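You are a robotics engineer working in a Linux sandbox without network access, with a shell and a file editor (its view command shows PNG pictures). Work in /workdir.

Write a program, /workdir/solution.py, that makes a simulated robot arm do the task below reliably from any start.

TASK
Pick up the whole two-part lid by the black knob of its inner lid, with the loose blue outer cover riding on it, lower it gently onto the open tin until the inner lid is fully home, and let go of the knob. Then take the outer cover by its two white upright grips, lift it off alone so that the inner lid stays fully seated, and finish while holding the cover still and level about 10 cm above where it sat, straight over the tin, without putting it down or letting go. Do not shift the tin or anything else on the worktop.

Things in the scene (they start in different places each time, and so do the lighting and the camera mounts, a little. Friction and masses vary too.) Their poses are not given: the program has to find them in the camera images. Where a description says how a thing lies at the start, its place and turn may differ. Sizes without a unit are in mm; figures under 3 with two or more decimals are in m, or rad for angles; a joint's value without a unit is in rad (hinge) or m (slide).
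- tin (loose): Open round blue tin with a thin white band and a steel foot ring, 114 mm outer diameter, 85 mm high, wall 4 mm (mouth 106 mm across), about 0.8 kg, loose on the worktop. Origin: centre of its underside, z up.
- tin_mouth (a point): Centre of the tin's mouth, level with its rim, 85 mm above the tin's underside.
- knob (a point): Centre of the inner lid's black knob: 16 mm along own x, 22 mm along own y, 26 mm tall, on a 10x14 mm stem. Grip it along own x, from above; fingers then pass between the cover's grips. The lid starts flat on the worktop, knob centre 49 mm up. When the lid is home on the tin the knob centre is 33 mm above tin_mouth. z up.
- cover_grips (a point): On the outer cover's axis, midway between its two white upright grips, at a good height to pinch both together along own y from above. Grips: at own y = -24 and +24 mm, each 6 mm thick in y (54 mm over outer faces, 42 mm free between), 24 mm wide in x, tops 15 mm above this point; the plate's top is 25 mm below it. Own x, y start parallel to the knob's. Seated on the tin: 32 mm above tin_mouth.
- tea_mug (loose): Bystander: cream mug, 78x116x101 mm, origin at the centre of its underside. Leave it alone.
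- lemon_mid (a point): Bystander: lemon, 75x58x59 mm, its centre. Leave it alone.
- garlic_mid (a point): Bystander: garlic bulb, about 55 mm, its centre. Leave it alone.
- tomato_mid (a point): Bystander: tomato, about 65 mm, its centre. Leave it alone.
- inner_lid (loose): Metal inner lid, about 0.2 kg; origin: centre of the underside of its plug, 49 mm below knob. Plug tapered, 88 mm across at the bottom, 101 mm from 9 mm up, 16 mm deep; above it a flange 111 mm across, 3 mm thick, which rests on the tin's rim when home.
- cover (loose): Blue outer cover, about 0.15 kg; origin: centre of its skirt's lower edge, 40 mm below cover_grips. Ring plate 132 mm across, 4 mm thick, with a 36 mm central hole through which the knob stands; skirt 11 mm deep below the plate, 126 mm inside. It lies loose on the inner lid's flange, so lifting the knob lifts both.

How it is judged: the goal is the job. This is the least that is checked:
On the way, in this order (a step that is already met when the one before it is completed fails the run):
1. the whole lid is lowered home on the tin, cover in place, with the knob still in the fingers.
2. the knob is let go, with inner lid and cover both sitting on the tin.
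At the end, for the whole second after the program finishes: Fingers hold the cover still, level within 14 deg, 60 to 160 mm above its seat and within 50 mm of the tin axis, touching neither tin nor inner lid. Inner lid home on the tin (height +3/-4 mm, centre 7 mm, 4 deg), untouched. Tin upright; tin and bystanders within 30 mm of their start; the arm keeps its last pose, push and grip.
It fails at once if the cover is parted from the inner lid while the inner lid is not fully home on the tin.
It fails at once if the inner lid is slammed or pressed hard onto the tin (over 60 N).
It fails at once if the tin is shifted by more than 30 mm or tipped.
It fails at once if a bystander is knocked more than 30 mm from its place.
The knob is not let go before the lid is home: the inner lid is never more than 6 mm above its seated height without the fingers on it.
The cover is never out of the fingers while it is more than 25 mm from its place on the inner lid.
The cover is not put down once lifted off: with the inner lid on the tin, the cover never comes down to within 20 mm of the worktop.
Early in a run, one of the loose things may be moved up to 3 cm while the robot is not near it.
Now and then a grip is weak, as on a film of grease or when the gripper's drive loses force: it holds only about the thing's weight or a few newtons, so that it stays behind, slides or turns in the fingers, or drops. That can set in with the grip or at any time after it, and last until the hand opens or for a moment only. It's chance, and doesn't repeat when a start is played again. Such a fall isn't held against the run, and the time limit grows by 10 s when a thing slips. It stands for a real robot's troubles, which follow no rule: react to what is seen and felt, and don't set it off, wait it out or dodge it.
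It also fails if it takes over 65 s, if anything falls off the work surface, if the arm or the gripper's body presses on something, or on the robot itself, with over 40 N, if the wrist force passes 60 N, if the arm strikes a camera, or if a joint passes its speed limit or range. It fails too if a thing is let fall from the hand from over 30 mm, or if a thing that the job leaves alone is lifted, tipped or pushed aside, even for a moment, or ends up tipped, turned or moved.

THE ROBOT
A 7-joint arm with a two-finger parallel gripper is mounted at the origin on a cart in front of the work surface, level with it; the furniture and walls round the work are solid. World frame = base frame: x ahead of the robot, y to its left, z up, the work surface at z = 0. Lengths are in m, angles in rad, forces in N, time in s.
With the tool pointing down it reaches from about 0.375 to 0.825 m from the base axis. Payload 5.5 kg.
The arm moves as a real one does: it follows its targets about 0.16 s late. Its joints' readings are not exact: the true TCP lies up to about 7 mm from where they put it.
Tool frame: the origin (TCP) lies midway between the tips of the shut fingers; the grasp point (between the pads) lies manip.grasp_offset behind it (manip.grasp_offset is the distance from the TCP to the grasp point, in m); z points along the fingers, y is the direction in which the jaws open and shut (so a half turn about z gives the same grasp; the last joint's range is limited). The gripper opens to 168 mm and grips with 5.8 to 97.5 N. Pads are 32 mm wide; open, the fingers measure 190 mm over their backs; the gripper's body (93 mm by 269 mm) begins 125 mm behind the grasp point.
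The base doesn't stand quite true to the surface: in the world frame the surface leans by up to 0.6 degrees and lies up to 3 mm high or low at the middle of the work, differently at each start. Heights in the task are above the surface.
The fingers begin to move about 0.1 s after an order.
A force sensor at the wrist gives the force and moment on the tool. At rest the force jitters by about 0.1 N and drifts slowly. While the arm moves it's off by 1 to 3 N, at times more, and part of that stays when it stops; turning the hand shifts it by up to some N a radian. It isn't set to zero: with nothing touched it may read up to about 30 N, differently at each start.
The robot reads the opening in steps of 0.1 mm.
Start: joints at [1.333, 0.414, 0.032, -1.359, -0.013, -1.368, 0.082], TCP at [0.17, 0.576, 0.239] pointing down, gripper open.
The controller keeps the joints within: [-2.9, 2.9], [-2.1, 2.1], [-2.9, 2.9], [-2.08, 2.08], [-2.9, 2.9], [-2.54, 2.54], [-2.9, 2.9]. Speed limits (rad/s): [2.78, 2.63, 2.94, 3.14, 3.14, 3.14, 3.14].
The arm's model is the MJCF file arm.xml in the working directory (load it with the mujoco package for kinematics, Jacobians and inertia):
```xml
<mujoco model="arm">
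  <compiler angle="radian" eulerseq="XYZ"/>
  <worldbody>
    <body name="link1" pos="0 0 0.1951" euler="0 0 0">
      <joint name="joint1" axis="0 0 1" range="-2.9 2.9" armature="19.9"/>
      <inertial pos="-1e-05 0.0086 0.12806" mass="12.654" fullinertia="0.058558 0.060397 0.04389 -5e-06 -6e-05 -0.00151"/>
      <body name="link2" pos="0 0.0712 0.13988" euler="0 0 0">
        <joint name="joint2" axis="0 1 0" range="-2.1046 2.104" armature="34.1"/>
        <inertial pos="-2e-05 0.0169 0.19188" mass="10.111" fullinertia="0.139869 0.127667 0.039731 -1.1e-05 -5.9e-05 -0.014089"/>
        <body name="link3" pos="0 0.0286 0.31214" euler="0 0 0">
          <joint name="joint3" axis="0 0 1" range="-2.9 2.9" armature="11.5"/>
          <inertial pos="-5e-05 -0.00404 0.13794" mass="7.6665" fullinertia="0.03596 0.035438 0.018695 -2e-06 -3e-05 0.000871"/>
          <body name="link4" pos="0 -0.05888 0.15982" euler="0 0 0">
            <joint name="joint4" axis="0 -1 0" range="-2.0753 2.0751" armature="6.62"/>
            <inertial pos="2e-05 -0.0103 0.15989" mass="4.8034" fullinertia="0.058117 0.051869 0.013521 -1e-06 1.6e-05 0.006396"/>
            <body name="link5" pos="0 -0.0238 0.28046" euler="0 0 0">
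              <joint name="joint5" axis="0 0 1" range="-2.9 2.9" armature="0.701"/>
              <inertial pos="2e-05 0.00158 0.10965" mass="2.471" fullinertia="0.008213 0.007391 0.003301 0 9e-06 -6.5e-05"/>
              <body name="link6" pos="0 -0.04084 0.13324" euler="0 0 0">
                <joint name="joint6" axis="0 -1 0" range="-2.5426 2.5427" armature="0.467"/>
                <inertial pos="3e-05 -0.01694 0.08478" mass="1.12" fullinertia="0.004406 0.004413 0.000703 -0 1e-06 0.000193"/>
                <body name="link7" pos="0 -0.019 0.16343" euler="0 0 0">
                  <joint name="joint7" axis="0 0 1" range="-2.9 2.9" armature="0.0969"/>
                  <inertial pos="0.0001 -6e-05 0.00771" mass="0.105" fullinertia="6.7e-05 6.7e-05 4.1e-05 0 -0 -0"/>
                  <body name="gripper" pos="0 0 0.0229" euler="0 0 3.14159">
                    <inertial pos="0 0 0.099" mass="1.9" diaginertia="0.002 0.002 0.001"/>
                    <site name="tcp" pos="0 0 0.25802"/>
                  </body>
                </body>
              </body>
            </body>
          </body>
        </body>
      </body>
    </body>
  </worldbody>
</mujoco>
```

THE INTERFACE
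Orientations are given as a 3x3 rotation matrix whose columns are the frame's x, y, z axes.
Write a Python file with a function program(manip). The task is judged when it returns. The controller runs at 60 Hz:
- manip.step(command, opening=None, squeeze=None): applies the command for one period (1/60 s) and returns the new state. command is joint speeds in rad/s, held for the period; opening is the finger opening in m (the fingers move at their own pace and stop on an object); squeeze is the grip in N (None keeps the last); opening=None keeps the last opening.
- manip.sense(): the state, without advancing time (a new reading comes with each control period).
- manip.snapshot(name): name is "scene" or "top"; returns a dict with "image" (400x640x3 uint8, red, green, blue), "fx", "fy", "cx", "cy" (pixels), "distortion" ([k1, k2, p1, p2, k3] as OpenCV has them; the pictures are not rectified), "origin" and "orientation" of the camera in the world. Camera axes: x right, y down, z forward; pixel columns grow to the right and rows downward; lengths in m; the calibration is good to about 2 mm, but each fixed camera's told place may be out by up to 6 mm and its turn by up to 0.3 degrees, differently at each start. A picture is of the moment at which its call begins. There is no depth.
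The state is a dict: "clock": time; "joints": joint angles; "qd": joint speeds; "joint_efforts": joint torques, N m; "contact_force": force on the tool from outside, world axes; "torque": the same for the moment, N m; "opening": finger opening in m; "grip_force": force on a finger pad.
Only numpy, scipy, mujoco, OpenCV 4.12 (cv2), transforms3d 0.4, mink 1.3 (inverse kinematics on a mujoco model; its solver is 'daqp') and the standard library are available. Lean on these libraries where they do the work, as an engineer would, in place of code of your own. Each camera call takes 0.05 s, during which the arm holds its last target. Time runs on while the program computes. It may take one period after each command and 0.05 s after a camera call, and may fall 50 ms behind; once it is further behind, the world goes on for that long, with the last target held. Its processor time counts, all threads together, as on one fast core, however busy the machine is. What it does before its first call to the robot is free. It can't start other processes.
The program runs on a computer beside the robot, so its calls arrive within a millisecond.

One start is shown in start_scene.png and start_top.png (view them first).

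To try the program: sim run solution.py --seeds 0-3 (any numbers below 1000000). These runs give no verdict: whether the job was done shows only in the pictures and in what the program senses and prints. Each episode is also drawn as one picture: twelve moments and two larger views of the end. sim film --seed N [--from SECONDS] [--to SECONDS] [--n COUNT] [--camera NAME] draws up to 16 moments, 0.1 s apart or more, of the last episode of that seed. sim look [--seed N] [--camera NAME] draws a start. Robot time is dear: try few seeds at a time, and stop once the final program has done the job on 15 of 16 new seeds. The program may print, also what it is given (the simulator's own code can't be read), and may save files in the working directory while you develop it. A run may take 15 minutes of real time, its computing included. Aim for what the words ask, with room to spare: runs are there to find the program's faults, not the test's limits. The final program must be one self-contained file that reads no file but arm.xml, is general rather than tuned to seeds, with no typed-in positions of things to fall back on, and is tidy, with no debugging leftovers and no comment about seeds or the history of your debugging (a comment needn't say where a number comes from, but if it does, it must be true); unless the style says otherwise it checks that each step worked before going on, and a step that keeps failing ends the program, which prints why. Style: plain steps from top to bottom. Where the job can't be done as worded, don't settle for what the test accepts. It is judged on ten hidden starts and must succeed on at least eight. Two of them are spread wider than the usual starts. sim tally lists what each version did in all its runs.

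View /workdir/start_scene.png

View /workdir/start_top.png

```bash
cd /workdir; ls -la; cat arm.xml | head -5; sim --help; nproc; python -c "import matplotlib; print(1)"
```

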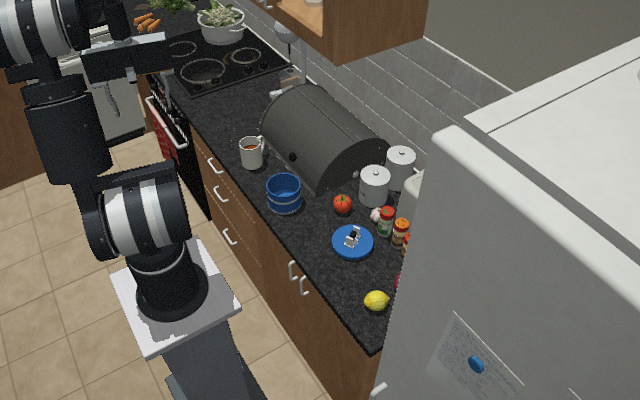

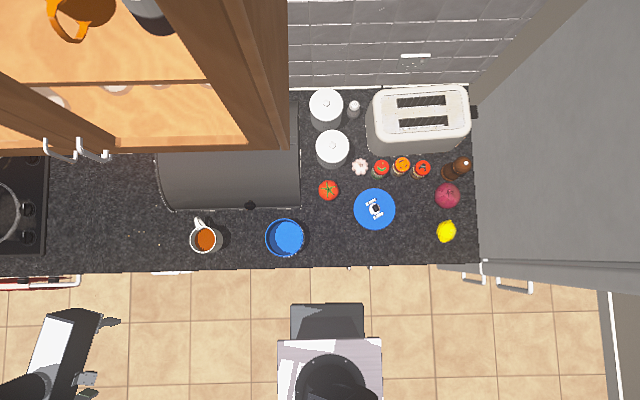

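```text
total 824
drwxr-xr-x  3 agent agent   4096 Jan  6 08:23 .
drwxr-xr-x 23 root  root    4096 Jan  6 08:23 ..
-rw-r--r--  1 agent agent   2422 Jan  1  1970 arm.xml
drwxr-xr-x  2 agent agent   4096 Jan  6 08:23 pics
-rw-r--r--  1 agent agent 452888 Jan  1  1970 start_scene.png
-rw-r--r--  1 agent agent 372195 Jan  1  1970 start_top.png
<mujoco model="arm">
  <compiler angle="radian" eulerseq="XYZ"/>
  <worldbody>
    <body name="link1" pos="0 0 0.1951" euler="0 0 0">
      <joint name="joint1" axis="0 0 1" range="-2.9 2.9" armature="19.9"/>
usage: sim [-h] {run,look,film,tally} ...

positional arguments:
  {run,look,film,tally}

options:
  -h, --help            show this help message and exit
4
Traceback (most recent call last):
  File "<string>", line 1, in <module>
    import matplotlib; print(1)
    ^^^^^^^^^^^^^^^^^
ModuleNotFoundError: No module named 'matplotlib'
```

```bash
cd /workdir; for c in run look film tally; do sim $c --help; done; ls pics; python -V; pip list 2>/dev/null
```

```text
usage: sim run [-h] [--seeds SEEDS] [--film] program

positional arguments:
  program

options:
  -h, --help     show this help message and exit
  --seeds SEEDS
  --film
usage: sim look [-h] [--seed SEED] [--camera CAMERA]

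options:
  -h, --help       show this help message and exit
  --seed SEED
  --camera CAMERA
usage: sim film [-h] [--seed SEED] [--from START] [--to STOP] [--n N]
                [--camera CAMERA]

options:
  -h, --help       show this help message and exit
  --seed SEED
  --from START
  --to STOP
  --n N
  --camera CAMERA
usage: sim tally [-h] [program]

positional arguments:
  program

options:
  -h, --help  show this help message and exit
Python 3.13.15
```

```bash
cd /workdir; mkdir -p dev data; cat > dev/probe.py <<'E'
import numpy as np, pickle, time, os
def program(manip):
    s=manip.sense()
    d={'s':s,'go':manip.grasp_offset}
    for n in ('scene','top'):
        d[n]=manip.snapshot(n)
    d['top2']=manip.snapshot('top')
    k=len(os.listdir('data'))
    pickle.dump(d,open(f'data/p{k:02d}.pkl','wb'))
    if k==0: print(s, manip.grasp_offset, [a for a in dir(manip) if a[0]!='_'])
    for n in ('scene','top'):
        print(k,{a:(np.round(b,3).tolist()) for a,b in d[n].items() if a!='image'})
E
time sim run dev/probe.py --seeds 0-11; ls data pics
```

```text
seed 0: ran (1.45 s)
  peaks (forces smoothed over 0.04 s; joint_speed as a share of its limit): {'wrist_N': 0.04, 'joint_speed': 0.0}
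  printed:
    1 {'fx': 473.635, 'fy': 473.635, 'cx': 323.679, 'cy': 197.235, 'distortion': [-0.119, 0.0, 0.0, 0.0, 0.0], 'origin': [-0.07, -0.875, 1.175], 'orientation': [[0.801, -0.444, 0.402], [-0.598, -0.562, 0.571], [-0.028, -0.697, -0.716]]}
    1 {'fx': 442.592, 'fy': 442.592, 'cx': 321.608, 'cy': 198.772, 'distortion': [0.018, 0.0, 0.0, 0.0, 0.0], 'origin': [0.438, 0.019, 1.39], 'orientation': [[0.003, -0.995, 0.101], [-1.0, -0.002, 0.004], [-0.004, -0.101, -0.995]]}
seed 1: ran (1.45 s)
  peaks (forces smoothed over 0.04 s; joint_speed as a share of its limit): {'wrist_N': 0.09, 'joint_speed': 0.0}
  printed:
    3 {'fx': 473.635, 'fy': 473.635, 'cx': 323.679, 'cy': 197.235, 'distortion': [-0.119, 0.0, 0.0, 0.0, 0.0], 'origin': [-0.045, -0.849, 1.185], 'orientation': [[0.806, -0.43, 0.406], [-0.591, -0.576, 0.564], [-0.009, -0.695, -0.719]]}
    3 {'fx': 442.592, 'fy': 442.592, 'cx': 321.608, 'cy': 198.772, 'distortion': [0.018, 0.0, 0.0, 0.0, 0.0], 'origin': [0.449, 0.017, 1.383], 'orientation': [[-0.019, -0.997, 0.068], [-1.0, 0.019, -0.007], [0.006, -0.068, -0.998]]}
seed 2: ran (1.45 s)
  peaks (forces smoothed over 0.04 s; joint_speed as a share of its limit): {'wrist_N': 0.07, 'joint_speed': 0.0}
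  printed:
    2 {'fx': 473.635, 'fy': 473.635, 'cx': 323.679, 'cy': 197.235, 'distortion': [-0.119, 0.0, 0.0, 0.0, 0.0], 'origin': [-0.077, -0.877, 1.178], 'orientation': [[0.811, -0.418, 0.408], [-0.584, -0.581, 0.567], [-0.0, -0.698, -0.716]]}
    2 {'fx': 442.592, 'fy': 442.592, 'cx': 321.608, 'cy': 198.772, 'distortion': [0.018, 0.0, 0.0, 0.0, 0.0], 'origin': [0.421, -0.001, 1.411], 'orientation': [[-0.029, -0.995, 0.1], [-0.999, 0.03, 0.01], [-0.013, -0.099, -0.995]]}
seed 3: ran (1.45 s)
  peaks (forces smoothed over 0.04 s; joint_speed as a share of its limit): {'wrist_N': 0.08, 'joint_speed': 0.0}
  printed:
    {'clock': 0.0, 'joints': array([ 1.33349803,  0.41456699,  0.03214602, -1.35975167, -0.01311257,
           -1.36839474,  0.08150485]), 'qd': array([ 1.48937804e-04,  4.73891388e-04, -6.85809772e-05, -9.00149357e-04,
           -1.07321130e-04, -6.35113029e-04,  3.25539554e-04]), 'joint_efforts': array([ 7.10250009e-01, -8.97377310e+01, -3.45480007e+00,  2.88578421e+01,
           -2.10619175e+00, -5.30567315e-02,  3.43131375e-02]), 'contact_force': array([ 7.72316848, -0.12466814,  0.53839738]), 'torque': array([ 0.00055367, -0.10359177, -0.05952876]), 'grip_force': 0.0, 'opening': 0.16763999999999998} 0.0115 ['Unreachable', 'grasp_offset', 'sense', 'snapshot', 'step']
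    0 {'fx': 473.635, 'fy': 473.635, 'cx': 323.679, 'cy': 197.235, 'distortion': [-0.119, 0.0, 0.0, 0.0, 0.0], 'origin': [-0.078, -0.861, 1.178], 'orientation': [[0.828, -0.383, 0.409], [-0.56, -0.6, 0.572], [0.026, -0.702, -0.711]]}
    0 {'fx': 442.592, 'fy': 442.592, 'cx': 321.608, 'cy': 198.772, 'distortion': [0.018, 0.0, 0.0, 0.0, 0.0], 'origin': [0.425, 0.004, 1.403], 'orientation': [[-0.012, -0.995, 0.094], [-1.0, 0.013, 0.005], [-0.007, -0.094, -0.996]]}
seed 4: ran (1.45 s)
  peaks (forces smoothed over 0.04 s; joint_speed as a share of its limit): {'wrist_N': 0.04, 'joint_speed': 0.0}
  printed:
    4 {'fx': 473.635, 'fy': 473.635, 'cx': 323.679, 'cy': 197.235, 'distortion': [-0.119, 0.0, 0.0, 0.0, 0.0], 'origin': [-0.052, -0.844, 1.209], 'orientation': [[0.809, -0.433, 0.398], [-0.588, -0.594, 0.549], [-0.001, -0.678, -0.735]]}
    4 {'fx': 442.592, 'fy': 442.592, 'cx': 321.608, 'cy': 198.772, 'distortion': [0.018, 0.0, 0.0, 0.0, 0.0], 'origin': [0.447, 0.017, 1.383], 'orientation': [[-0.033, -0.995, 0.097], [-0.999, 0.032, -0.011], [0.007, -0.098, -0.995]]}
seed 5: ran (1.45 s)
  peaks (forces smoothed over 0.04 s; joint_speed as a share of its limit): {'wrist_N': 0.04, 'joint_speed': 0.0}
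  printed:
    5 {'fx': 473.635, 'fy': 473.635, 'cx': 323.679, 'cy': 197.235, 'distortion': [-0.119, 0.0, 0.0, 0.0, 0.0], 'origin': [-0.064, -0.851, 1.17], 'orientation': [[0.796, -0.436, 0.421], [-0.606, -0.555, 0.571], [-0.015, -0.709, -0.705]]}
    5 {'fx': 442.592, 'fy': 442.592, 'cx': 321.608, 'cy': 198.772, 'distortion': [0.018, 0.0, 0.0, 0.0, 0.0], 'origin': [0.414, 0.002, 1.408], 'orientation': [[-0.02, -0.994, 0.109], [-1.0, 0.02, 0.005], [-0.007, -0.109, -0.994]]}
seed 6: ran (1.45 s)
  peaks (forces smoothed over 0.04 s; joint_speed as a share of its limit): {'wrist_N': 0.03, 'joint_speed': 0.0}
  printed:
    7 {'fx': 473.635, 'fy': 473.635, 'cx': 323.679, 'cy': 197.235, 'distortion': [-0.119, 0.0, 0.0, 0.0, 0.0], 'origin': [-0.044, -0.843, 1.207], 'orientation': [[0.801, -0.445, 0.401], [-0.599, -0.572, 0.561], [-0.02, -0.689, -0.724]]}
    7 {'fx': 442.592, 'fy': 442.592, 'cx': 321.608, 'cy': 198.772, 'distortion': [0.018, 0.0, 0.0, 0.0, 0.0], 'origin': [0.432, -0.007, 1.413], 'orientation': [[0.024, -0.996, 0.088], [-1.0, -0.023, 0.006], [-0.004, -0.088, -0.996]]}
seed 7: ran (1.45 s)
  peaks (forces smoothed over 0.04 s; joint_speed as a share of its limit): {'wrist_N': 0.04, 'joint_speed': 0.0}
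  printed:
    6 {'fx': 473.635, 'fy': 473.635, 'cx': 323.679, 'cy': 197.235, 'distortion': [-0.119, 0.0, 0.0, 0.0, 0.0], 'origin': [-0.09, -0.871, 1.165], 'orientation': [[0.789, -0.438, 0.432], [-0.615, -0.547, 0.569], [-0.013, -0.714, -0.7]]}
    6 {'fx': 442.592, 'fy': 442.592, 'cx': 321.608, 'cy': 198.772, 'distortion': [0.018, 0.0, 0.0, 0.0, 0.0], 'origin': [0.432, 0.014, 1.38], 'orientation': [[-0.016, -0.996, 0.088], [-1.0, 0.014, -0.019], [0.018, -0.088, -0.996]]}
seed 8: ran (1.45 s)
  peaks (forces smoothed over 0.04 s; joint_speed as a share of its limit): {'wrist_N': 0.07, 'joint_speed': 0.0}
  printed:
    9 {'fx': 473.635, 'fy': 473.635, 'cx': 323.679, 'cy': 197.235, 'distortion': [-0.119, 0.0, 0.0, 0.0, 0.0], 'origin': [-0.081, -0.848, 1.2], 'orientation': [[0.798, -0.424, 0.429], [-0.603, -0.577, 0.551], [0.014, -0.698, -0.716]]}
    9 {'fx': 442.592, 'fy': 442.592, 'cx': 321.608, 'cy': 198.772, 'distortion': [0.018, 0.0, 0.0, 0.0, 0.0], 'origin': [0.417, 0.022, 1.401], 'orientation': [[-0.029, -0.994, 0.109], [-1.0, 0.027, -0.015], [0.012, -0.11, -0.994]]}
seed 9: ran (1.45 s)
  peaks (forces smoothed over 0.04 s; joint_speed as a share of its limit): {'wrist_N': 0.04, 'joint_speed': 0.0}
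  printed:
    10 {'fx': 473.635, 'fy': 473.635, 'cx': 323.679, 'cy': 197.235, 'distortion': [-0.119, 0.0, 0.0, 0.0, 0.0], 'origin': [-0.066, -0.832, 1.184], 'orientation': [[0.801, -0.438, 0.408], [-0.599, -0.578, 0.554], [-0.007, -0.688, -0.726]]}
    10 {'fx': 442.592, 'fy': 442.592, 'cx': 321.608, 'cy': 198.772, 'distortion': [0.018, 0.0, 0.0, 0.0, 0.0], 'origin': [0.421, 0.015, 1.407], 'orientation': [[0.01, -0.994, 0.106], [-1.0, -0.009, 0.01], [-0.009, -0.106, -0.994]]}
seed 10: ran (1.45 s)
  peaks (forces smoothed over 0.04 s; joint_speed as a share of its limit): {'wrist_N': 0.04, 'joint_speed': 0.0}
  printed:
    8 {'fx': 473.635, 'fy': 473.635, 'cx': 323.679, 'cy': 197.235, 'distortion': [-0.119, 0.0, 0.0, 0.0, 0.0], 'origin': [-0.076, -0.852, 1.178], 'orientation': [[0.806, -0.416, 0.422], [-0.592, -0.581, 0.559], [0.013, -0.7, -0.714]]}
    8 {'fx': 442.592, 'fy': 442.592, 'cx': 321.608, 'cy': 198.772, 'distortion': [0.018, 0.0, 0.0, 0.0, 0.0], 'origin': [0.436, 0.005, 1.415], 'orientation': [[-0.029, -0.996, 0.088], [-1.0, 0.029, -0.01], [0.008, -0.088, -0.996]]}
seed 11: ran (1.45 s)
  peaks (forces smoothed over 0.04 s; joint_speed as a share of its limit): {'wrist_N': 0.05, 'joint_speed': 0.0}
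  printed:
    11 {'fx': 473.635, 'fy': 473.635, 'cx': 323.679, 'cy': 197.235, 'distortion': [-0.119, 0.0, 0.0, 0.0, 0.0], 'origin': [-0.088, -0.841, 1.195], 'orientation': [[0.817, -0.406, 0.409], [-0.576, -0.598, 0.558], [0.018, -0.692, -0.722]]}
    11 {'fx': 442.592, 'fy': 442.592, 'cx': 321.608, 'cy': 198.772, 'distortion': [0.018, 0.0, 0.0, 0.0, 0.0], 'origin': [0.409, 0.017, 1.377], 'orientation': [[0.01, -0.992, 0.123], [-1.0, -0.01, -0.002], [0.004, -0.123, -0.992]]}
12 run
data:
p00.pkl
p01.pkl
p02.pkl
p03.pkl
p04.pkl
p05.pkl
p06.pkl
p07.pkl
p08.pkl
p09.pkl
p10.pkl
p11.pkl

pics:

real	0m17.999s
user	0m0.026s
sys	0m0.000s
```

```bash
cd /workdir; cat > dev/mont.py <<'E'
import pickle,glob,cv2,numpy as np
fs=sorted(glob.glob('data/p*.pkl'))
T=[];S=[]
for f in fs:
    d=pickle.load(open(f,'rb'))
    T.append(cv2.resize(d['top']['image'][100:300,160:500],None,fx=1.6,fy=1.6,interpolation=cv2.INTER_CUBIC))
    S.append(cv2.resize(d['scene']['image'][110:330,210:440],None,fx=2,fy=2,interpolation=cv2.INTER_CUBIC))
cv2.imwrite('dev/T.png',np.vstack([np.hstack(T[i:i+3]) for i in range(0,12,3)])[...,::-1])
cv2.imwrite('dev/S.png',np.vstack([np.hstack(S[i:i+4]) for i in range(0,12,4)])[...,::-1])
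d=pickle.load(open(fs[0],'rb'))
print(np.abs(d['top']['image'].astype(int)-d['top2']['image']).mean())
a=cv2.resize(cv2.imread('start_top.png')[175:275,255:415],None,fx=9,fy=9,interpolation=cv2.INTER_NEAREST)
b=cv2.resize(cv2.imread('start_scene.png')[165:270,240:400],None,fx=9,fy=9,interpolation=cv2.INTER_NEAREST)
cv2.imwrite('dev/Z.png',np.vstack([a,b]))
E
python dev/mont.py; ls pics
```

View /workdir/dev/T.png

View /workdir/dev/S.png

View /workdir/dev/Z.png

```text
1.0145169270833334
```

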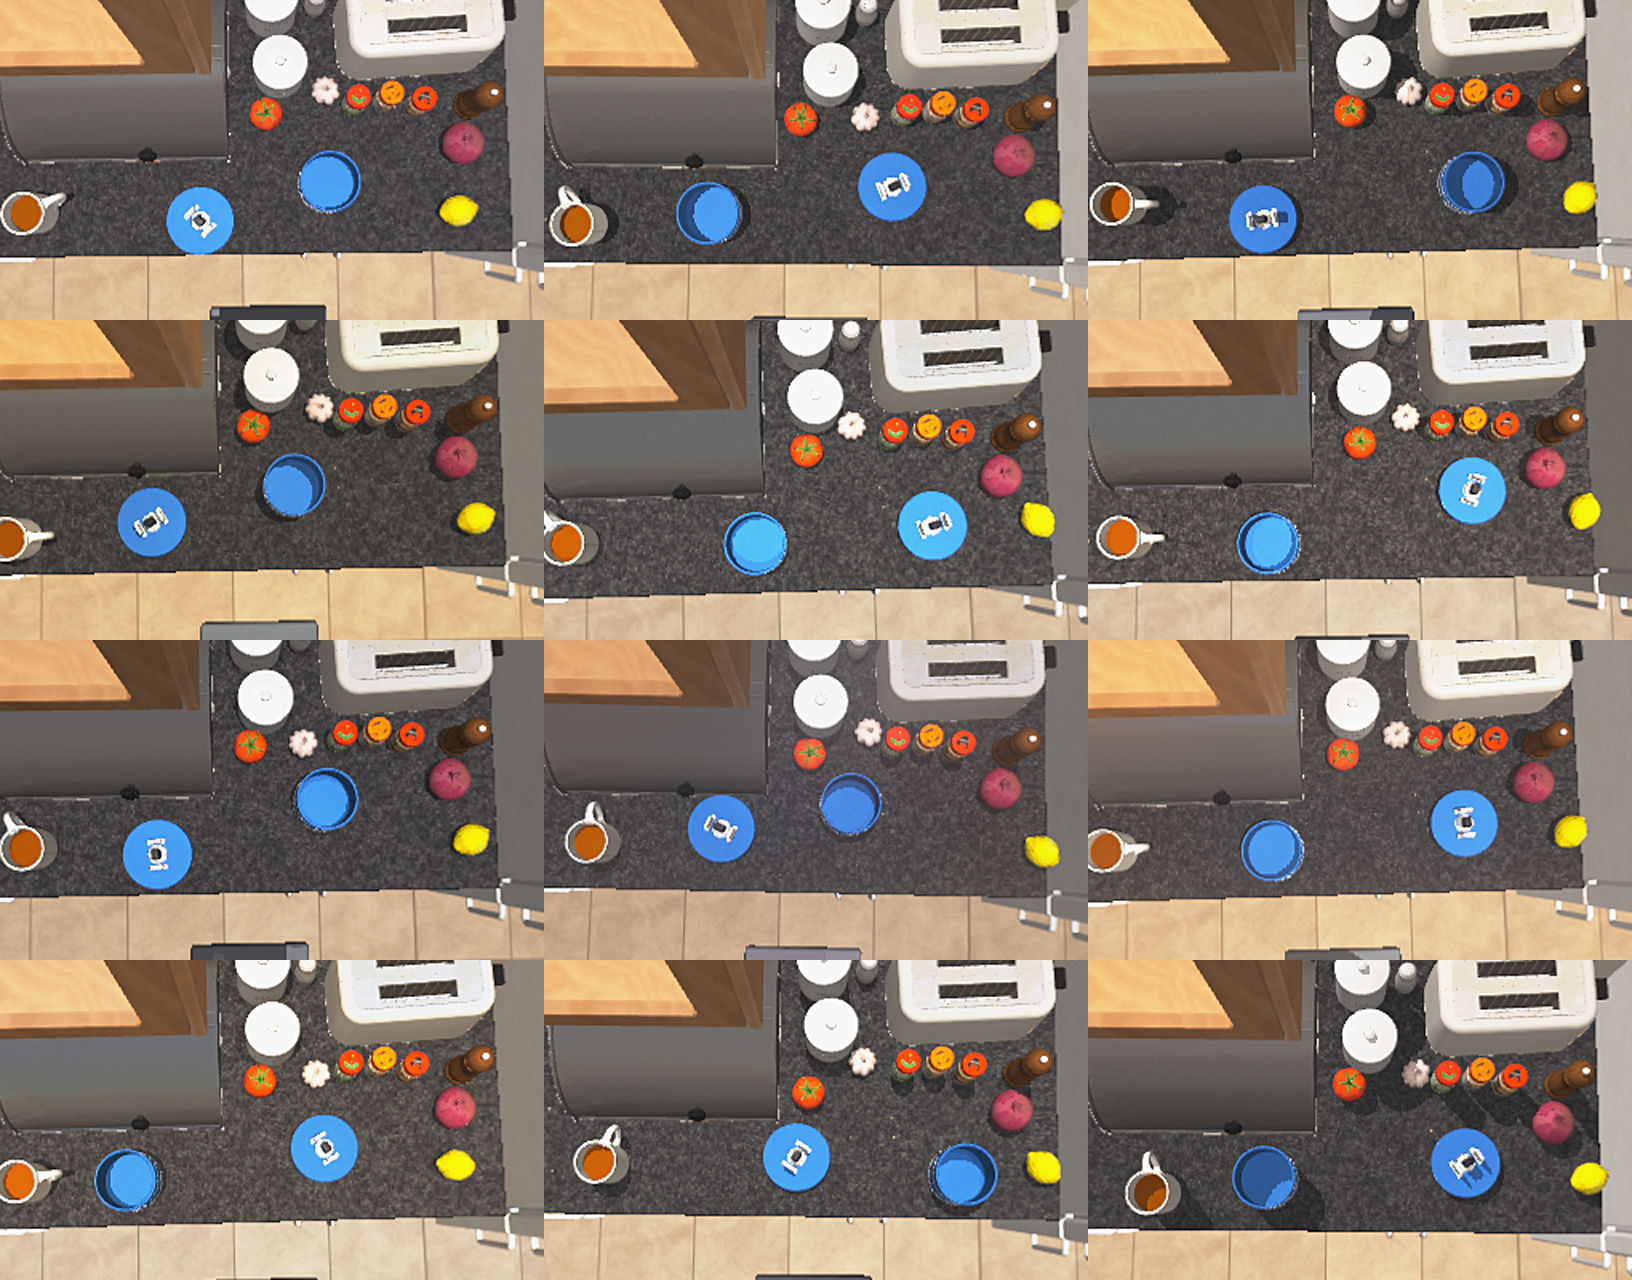

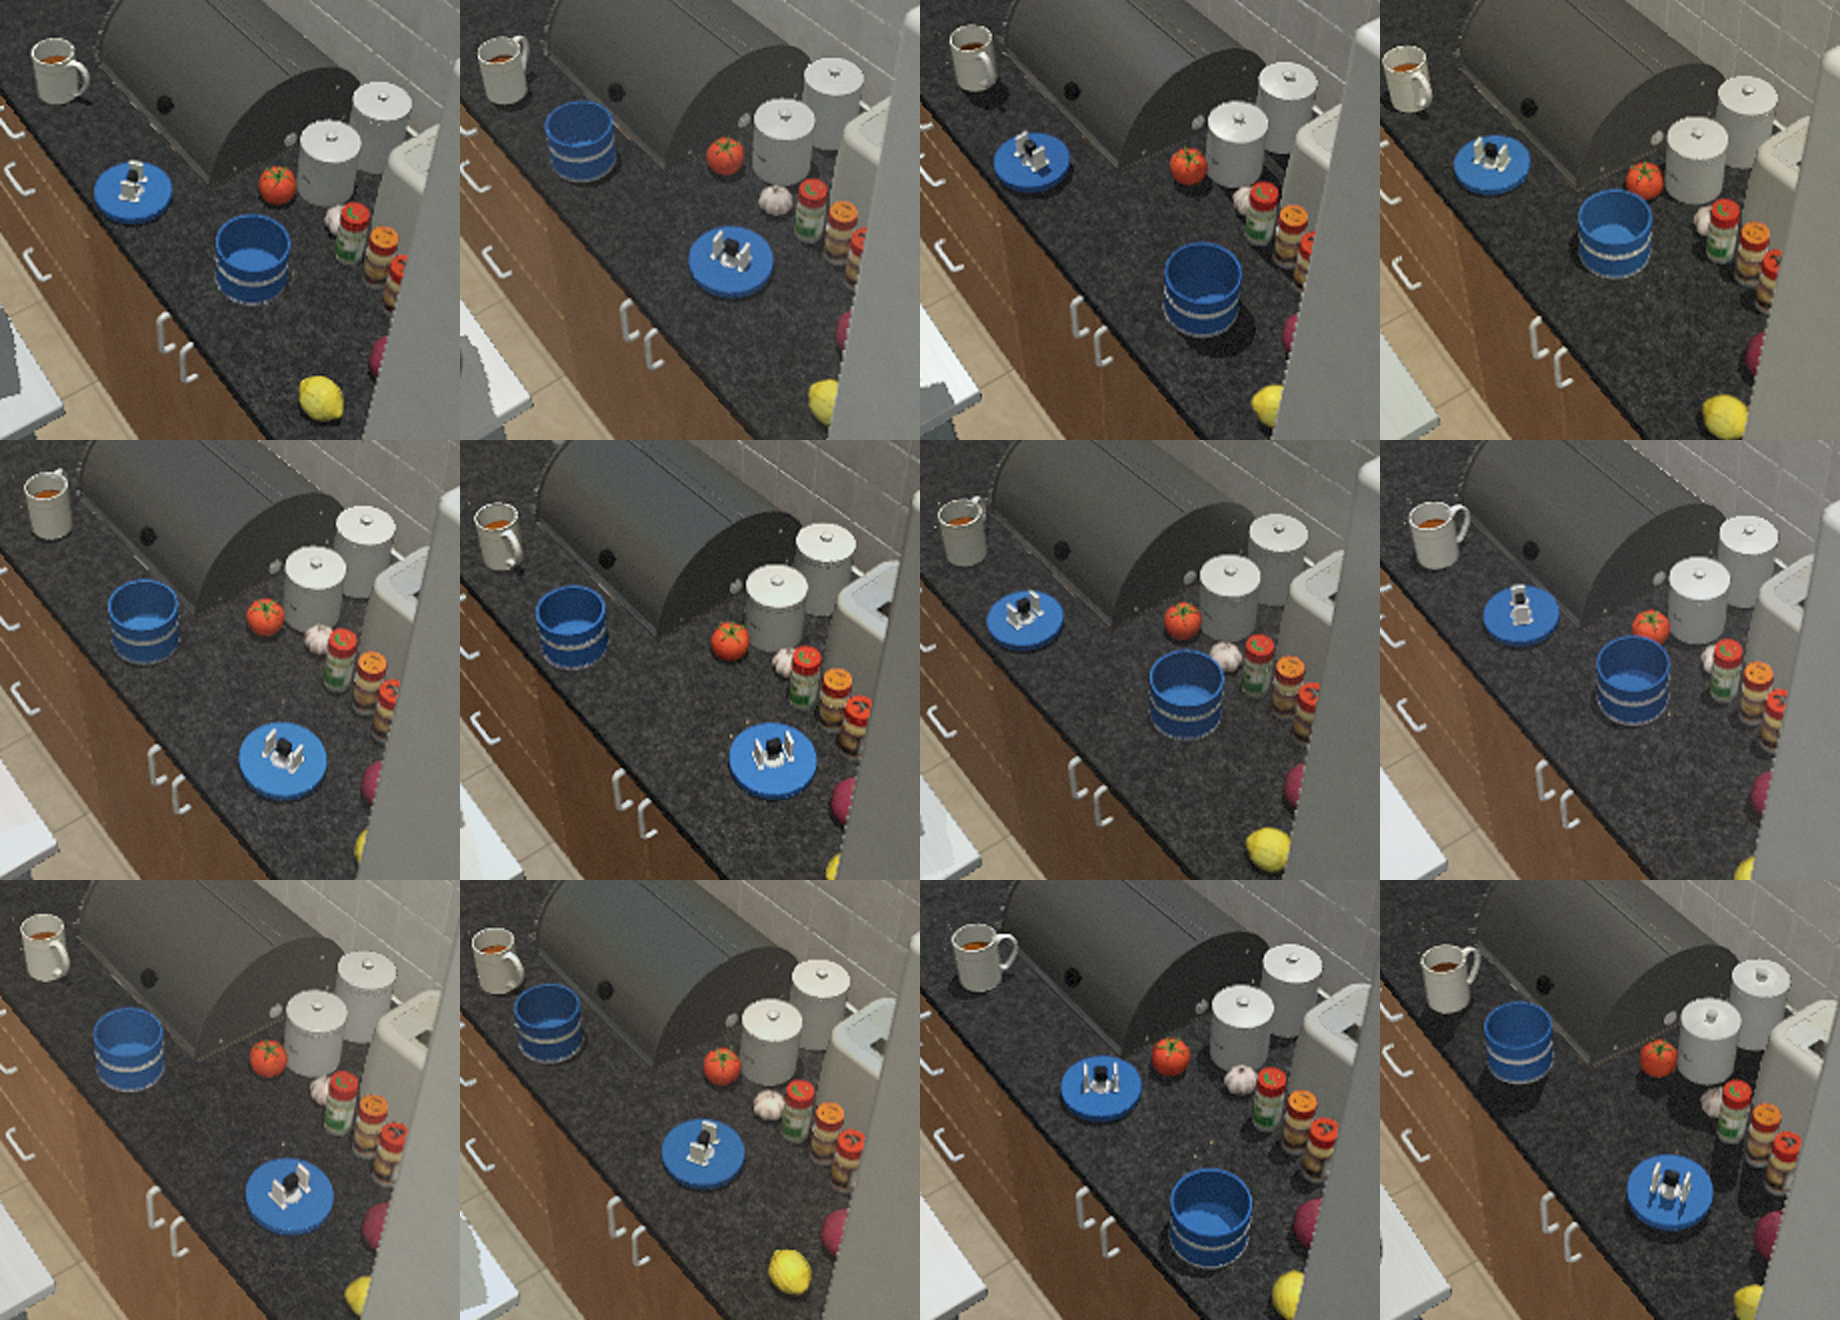

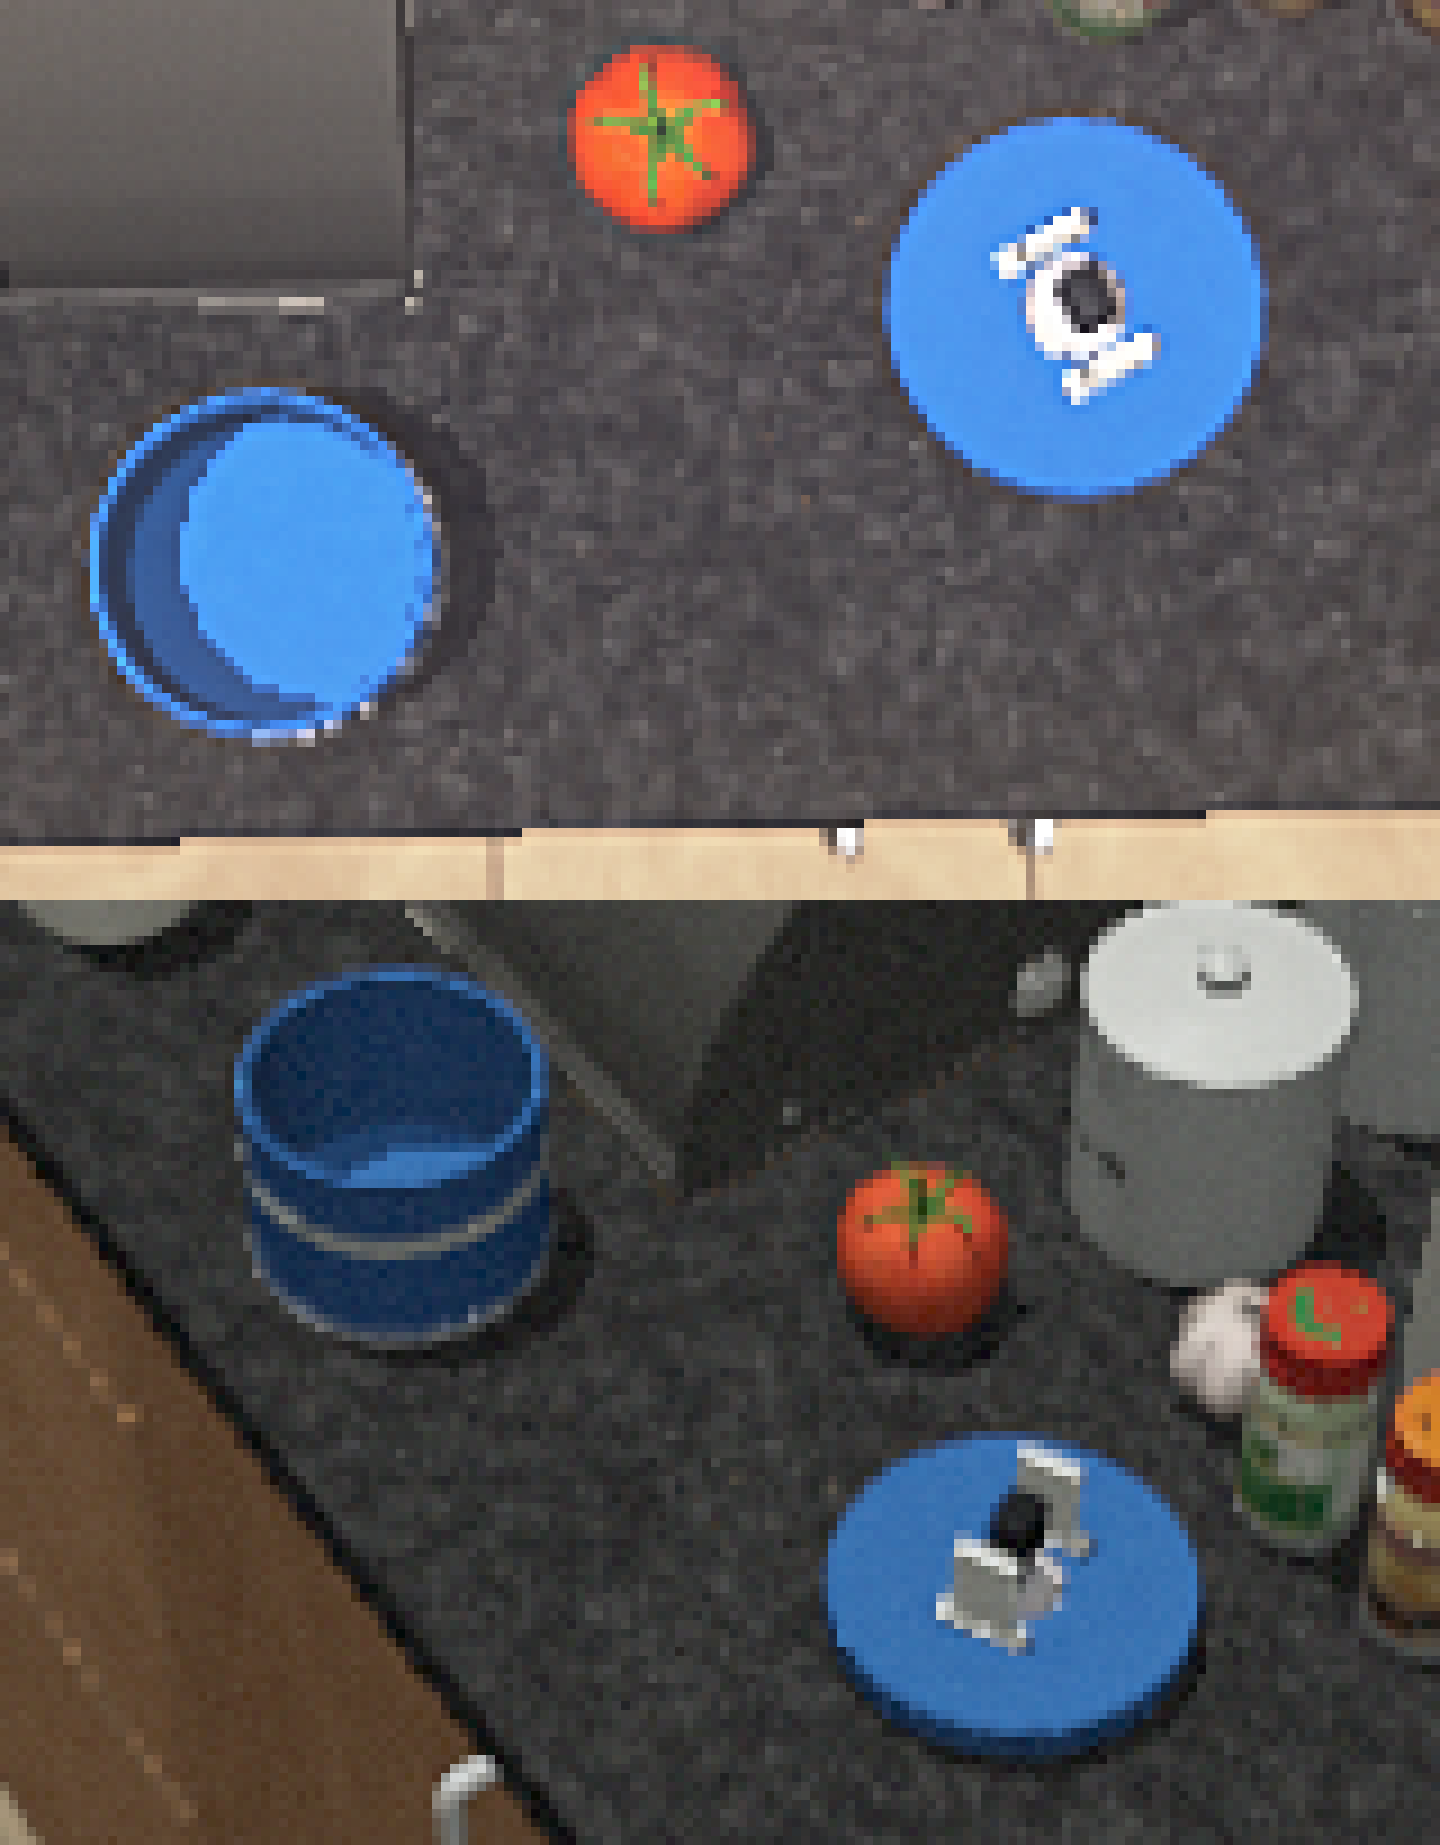

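```bash
cd /workdir; cat > dev/geo.py <<'E'
import pickle,cv2,numpy as np
d=pickle.load(open('data/p00.pkl','rb'))
for n in('top','scene'):
    im=cv2.resize(d[n]['image'],None,fx=3,fy=3,interpolation=cv2.INTER_CUBIC)[...,::-1].copy()
    im=(255*(im/255.)**0.7).astype(np.uint8)
    for u in range(0,640,20):
        cv2.putText(im,str(u),(u*3,12),0,.4,(0,255,255))
        for v in range(0,400,20): cv2.circle(im,(u*3+1,v*3+1),1,(0,255,255),-1)
    for v in range(0,400,20): cv2.putText(im,str(v),(0,v*3+5),0,.4,(0,255,255))
    cv2.imwrite(f'dev/g_{n}.png',im)
E
python dev/geo.py
```

View /workdir/dev/g_top.png

View /workdir/dev/g_scene.png

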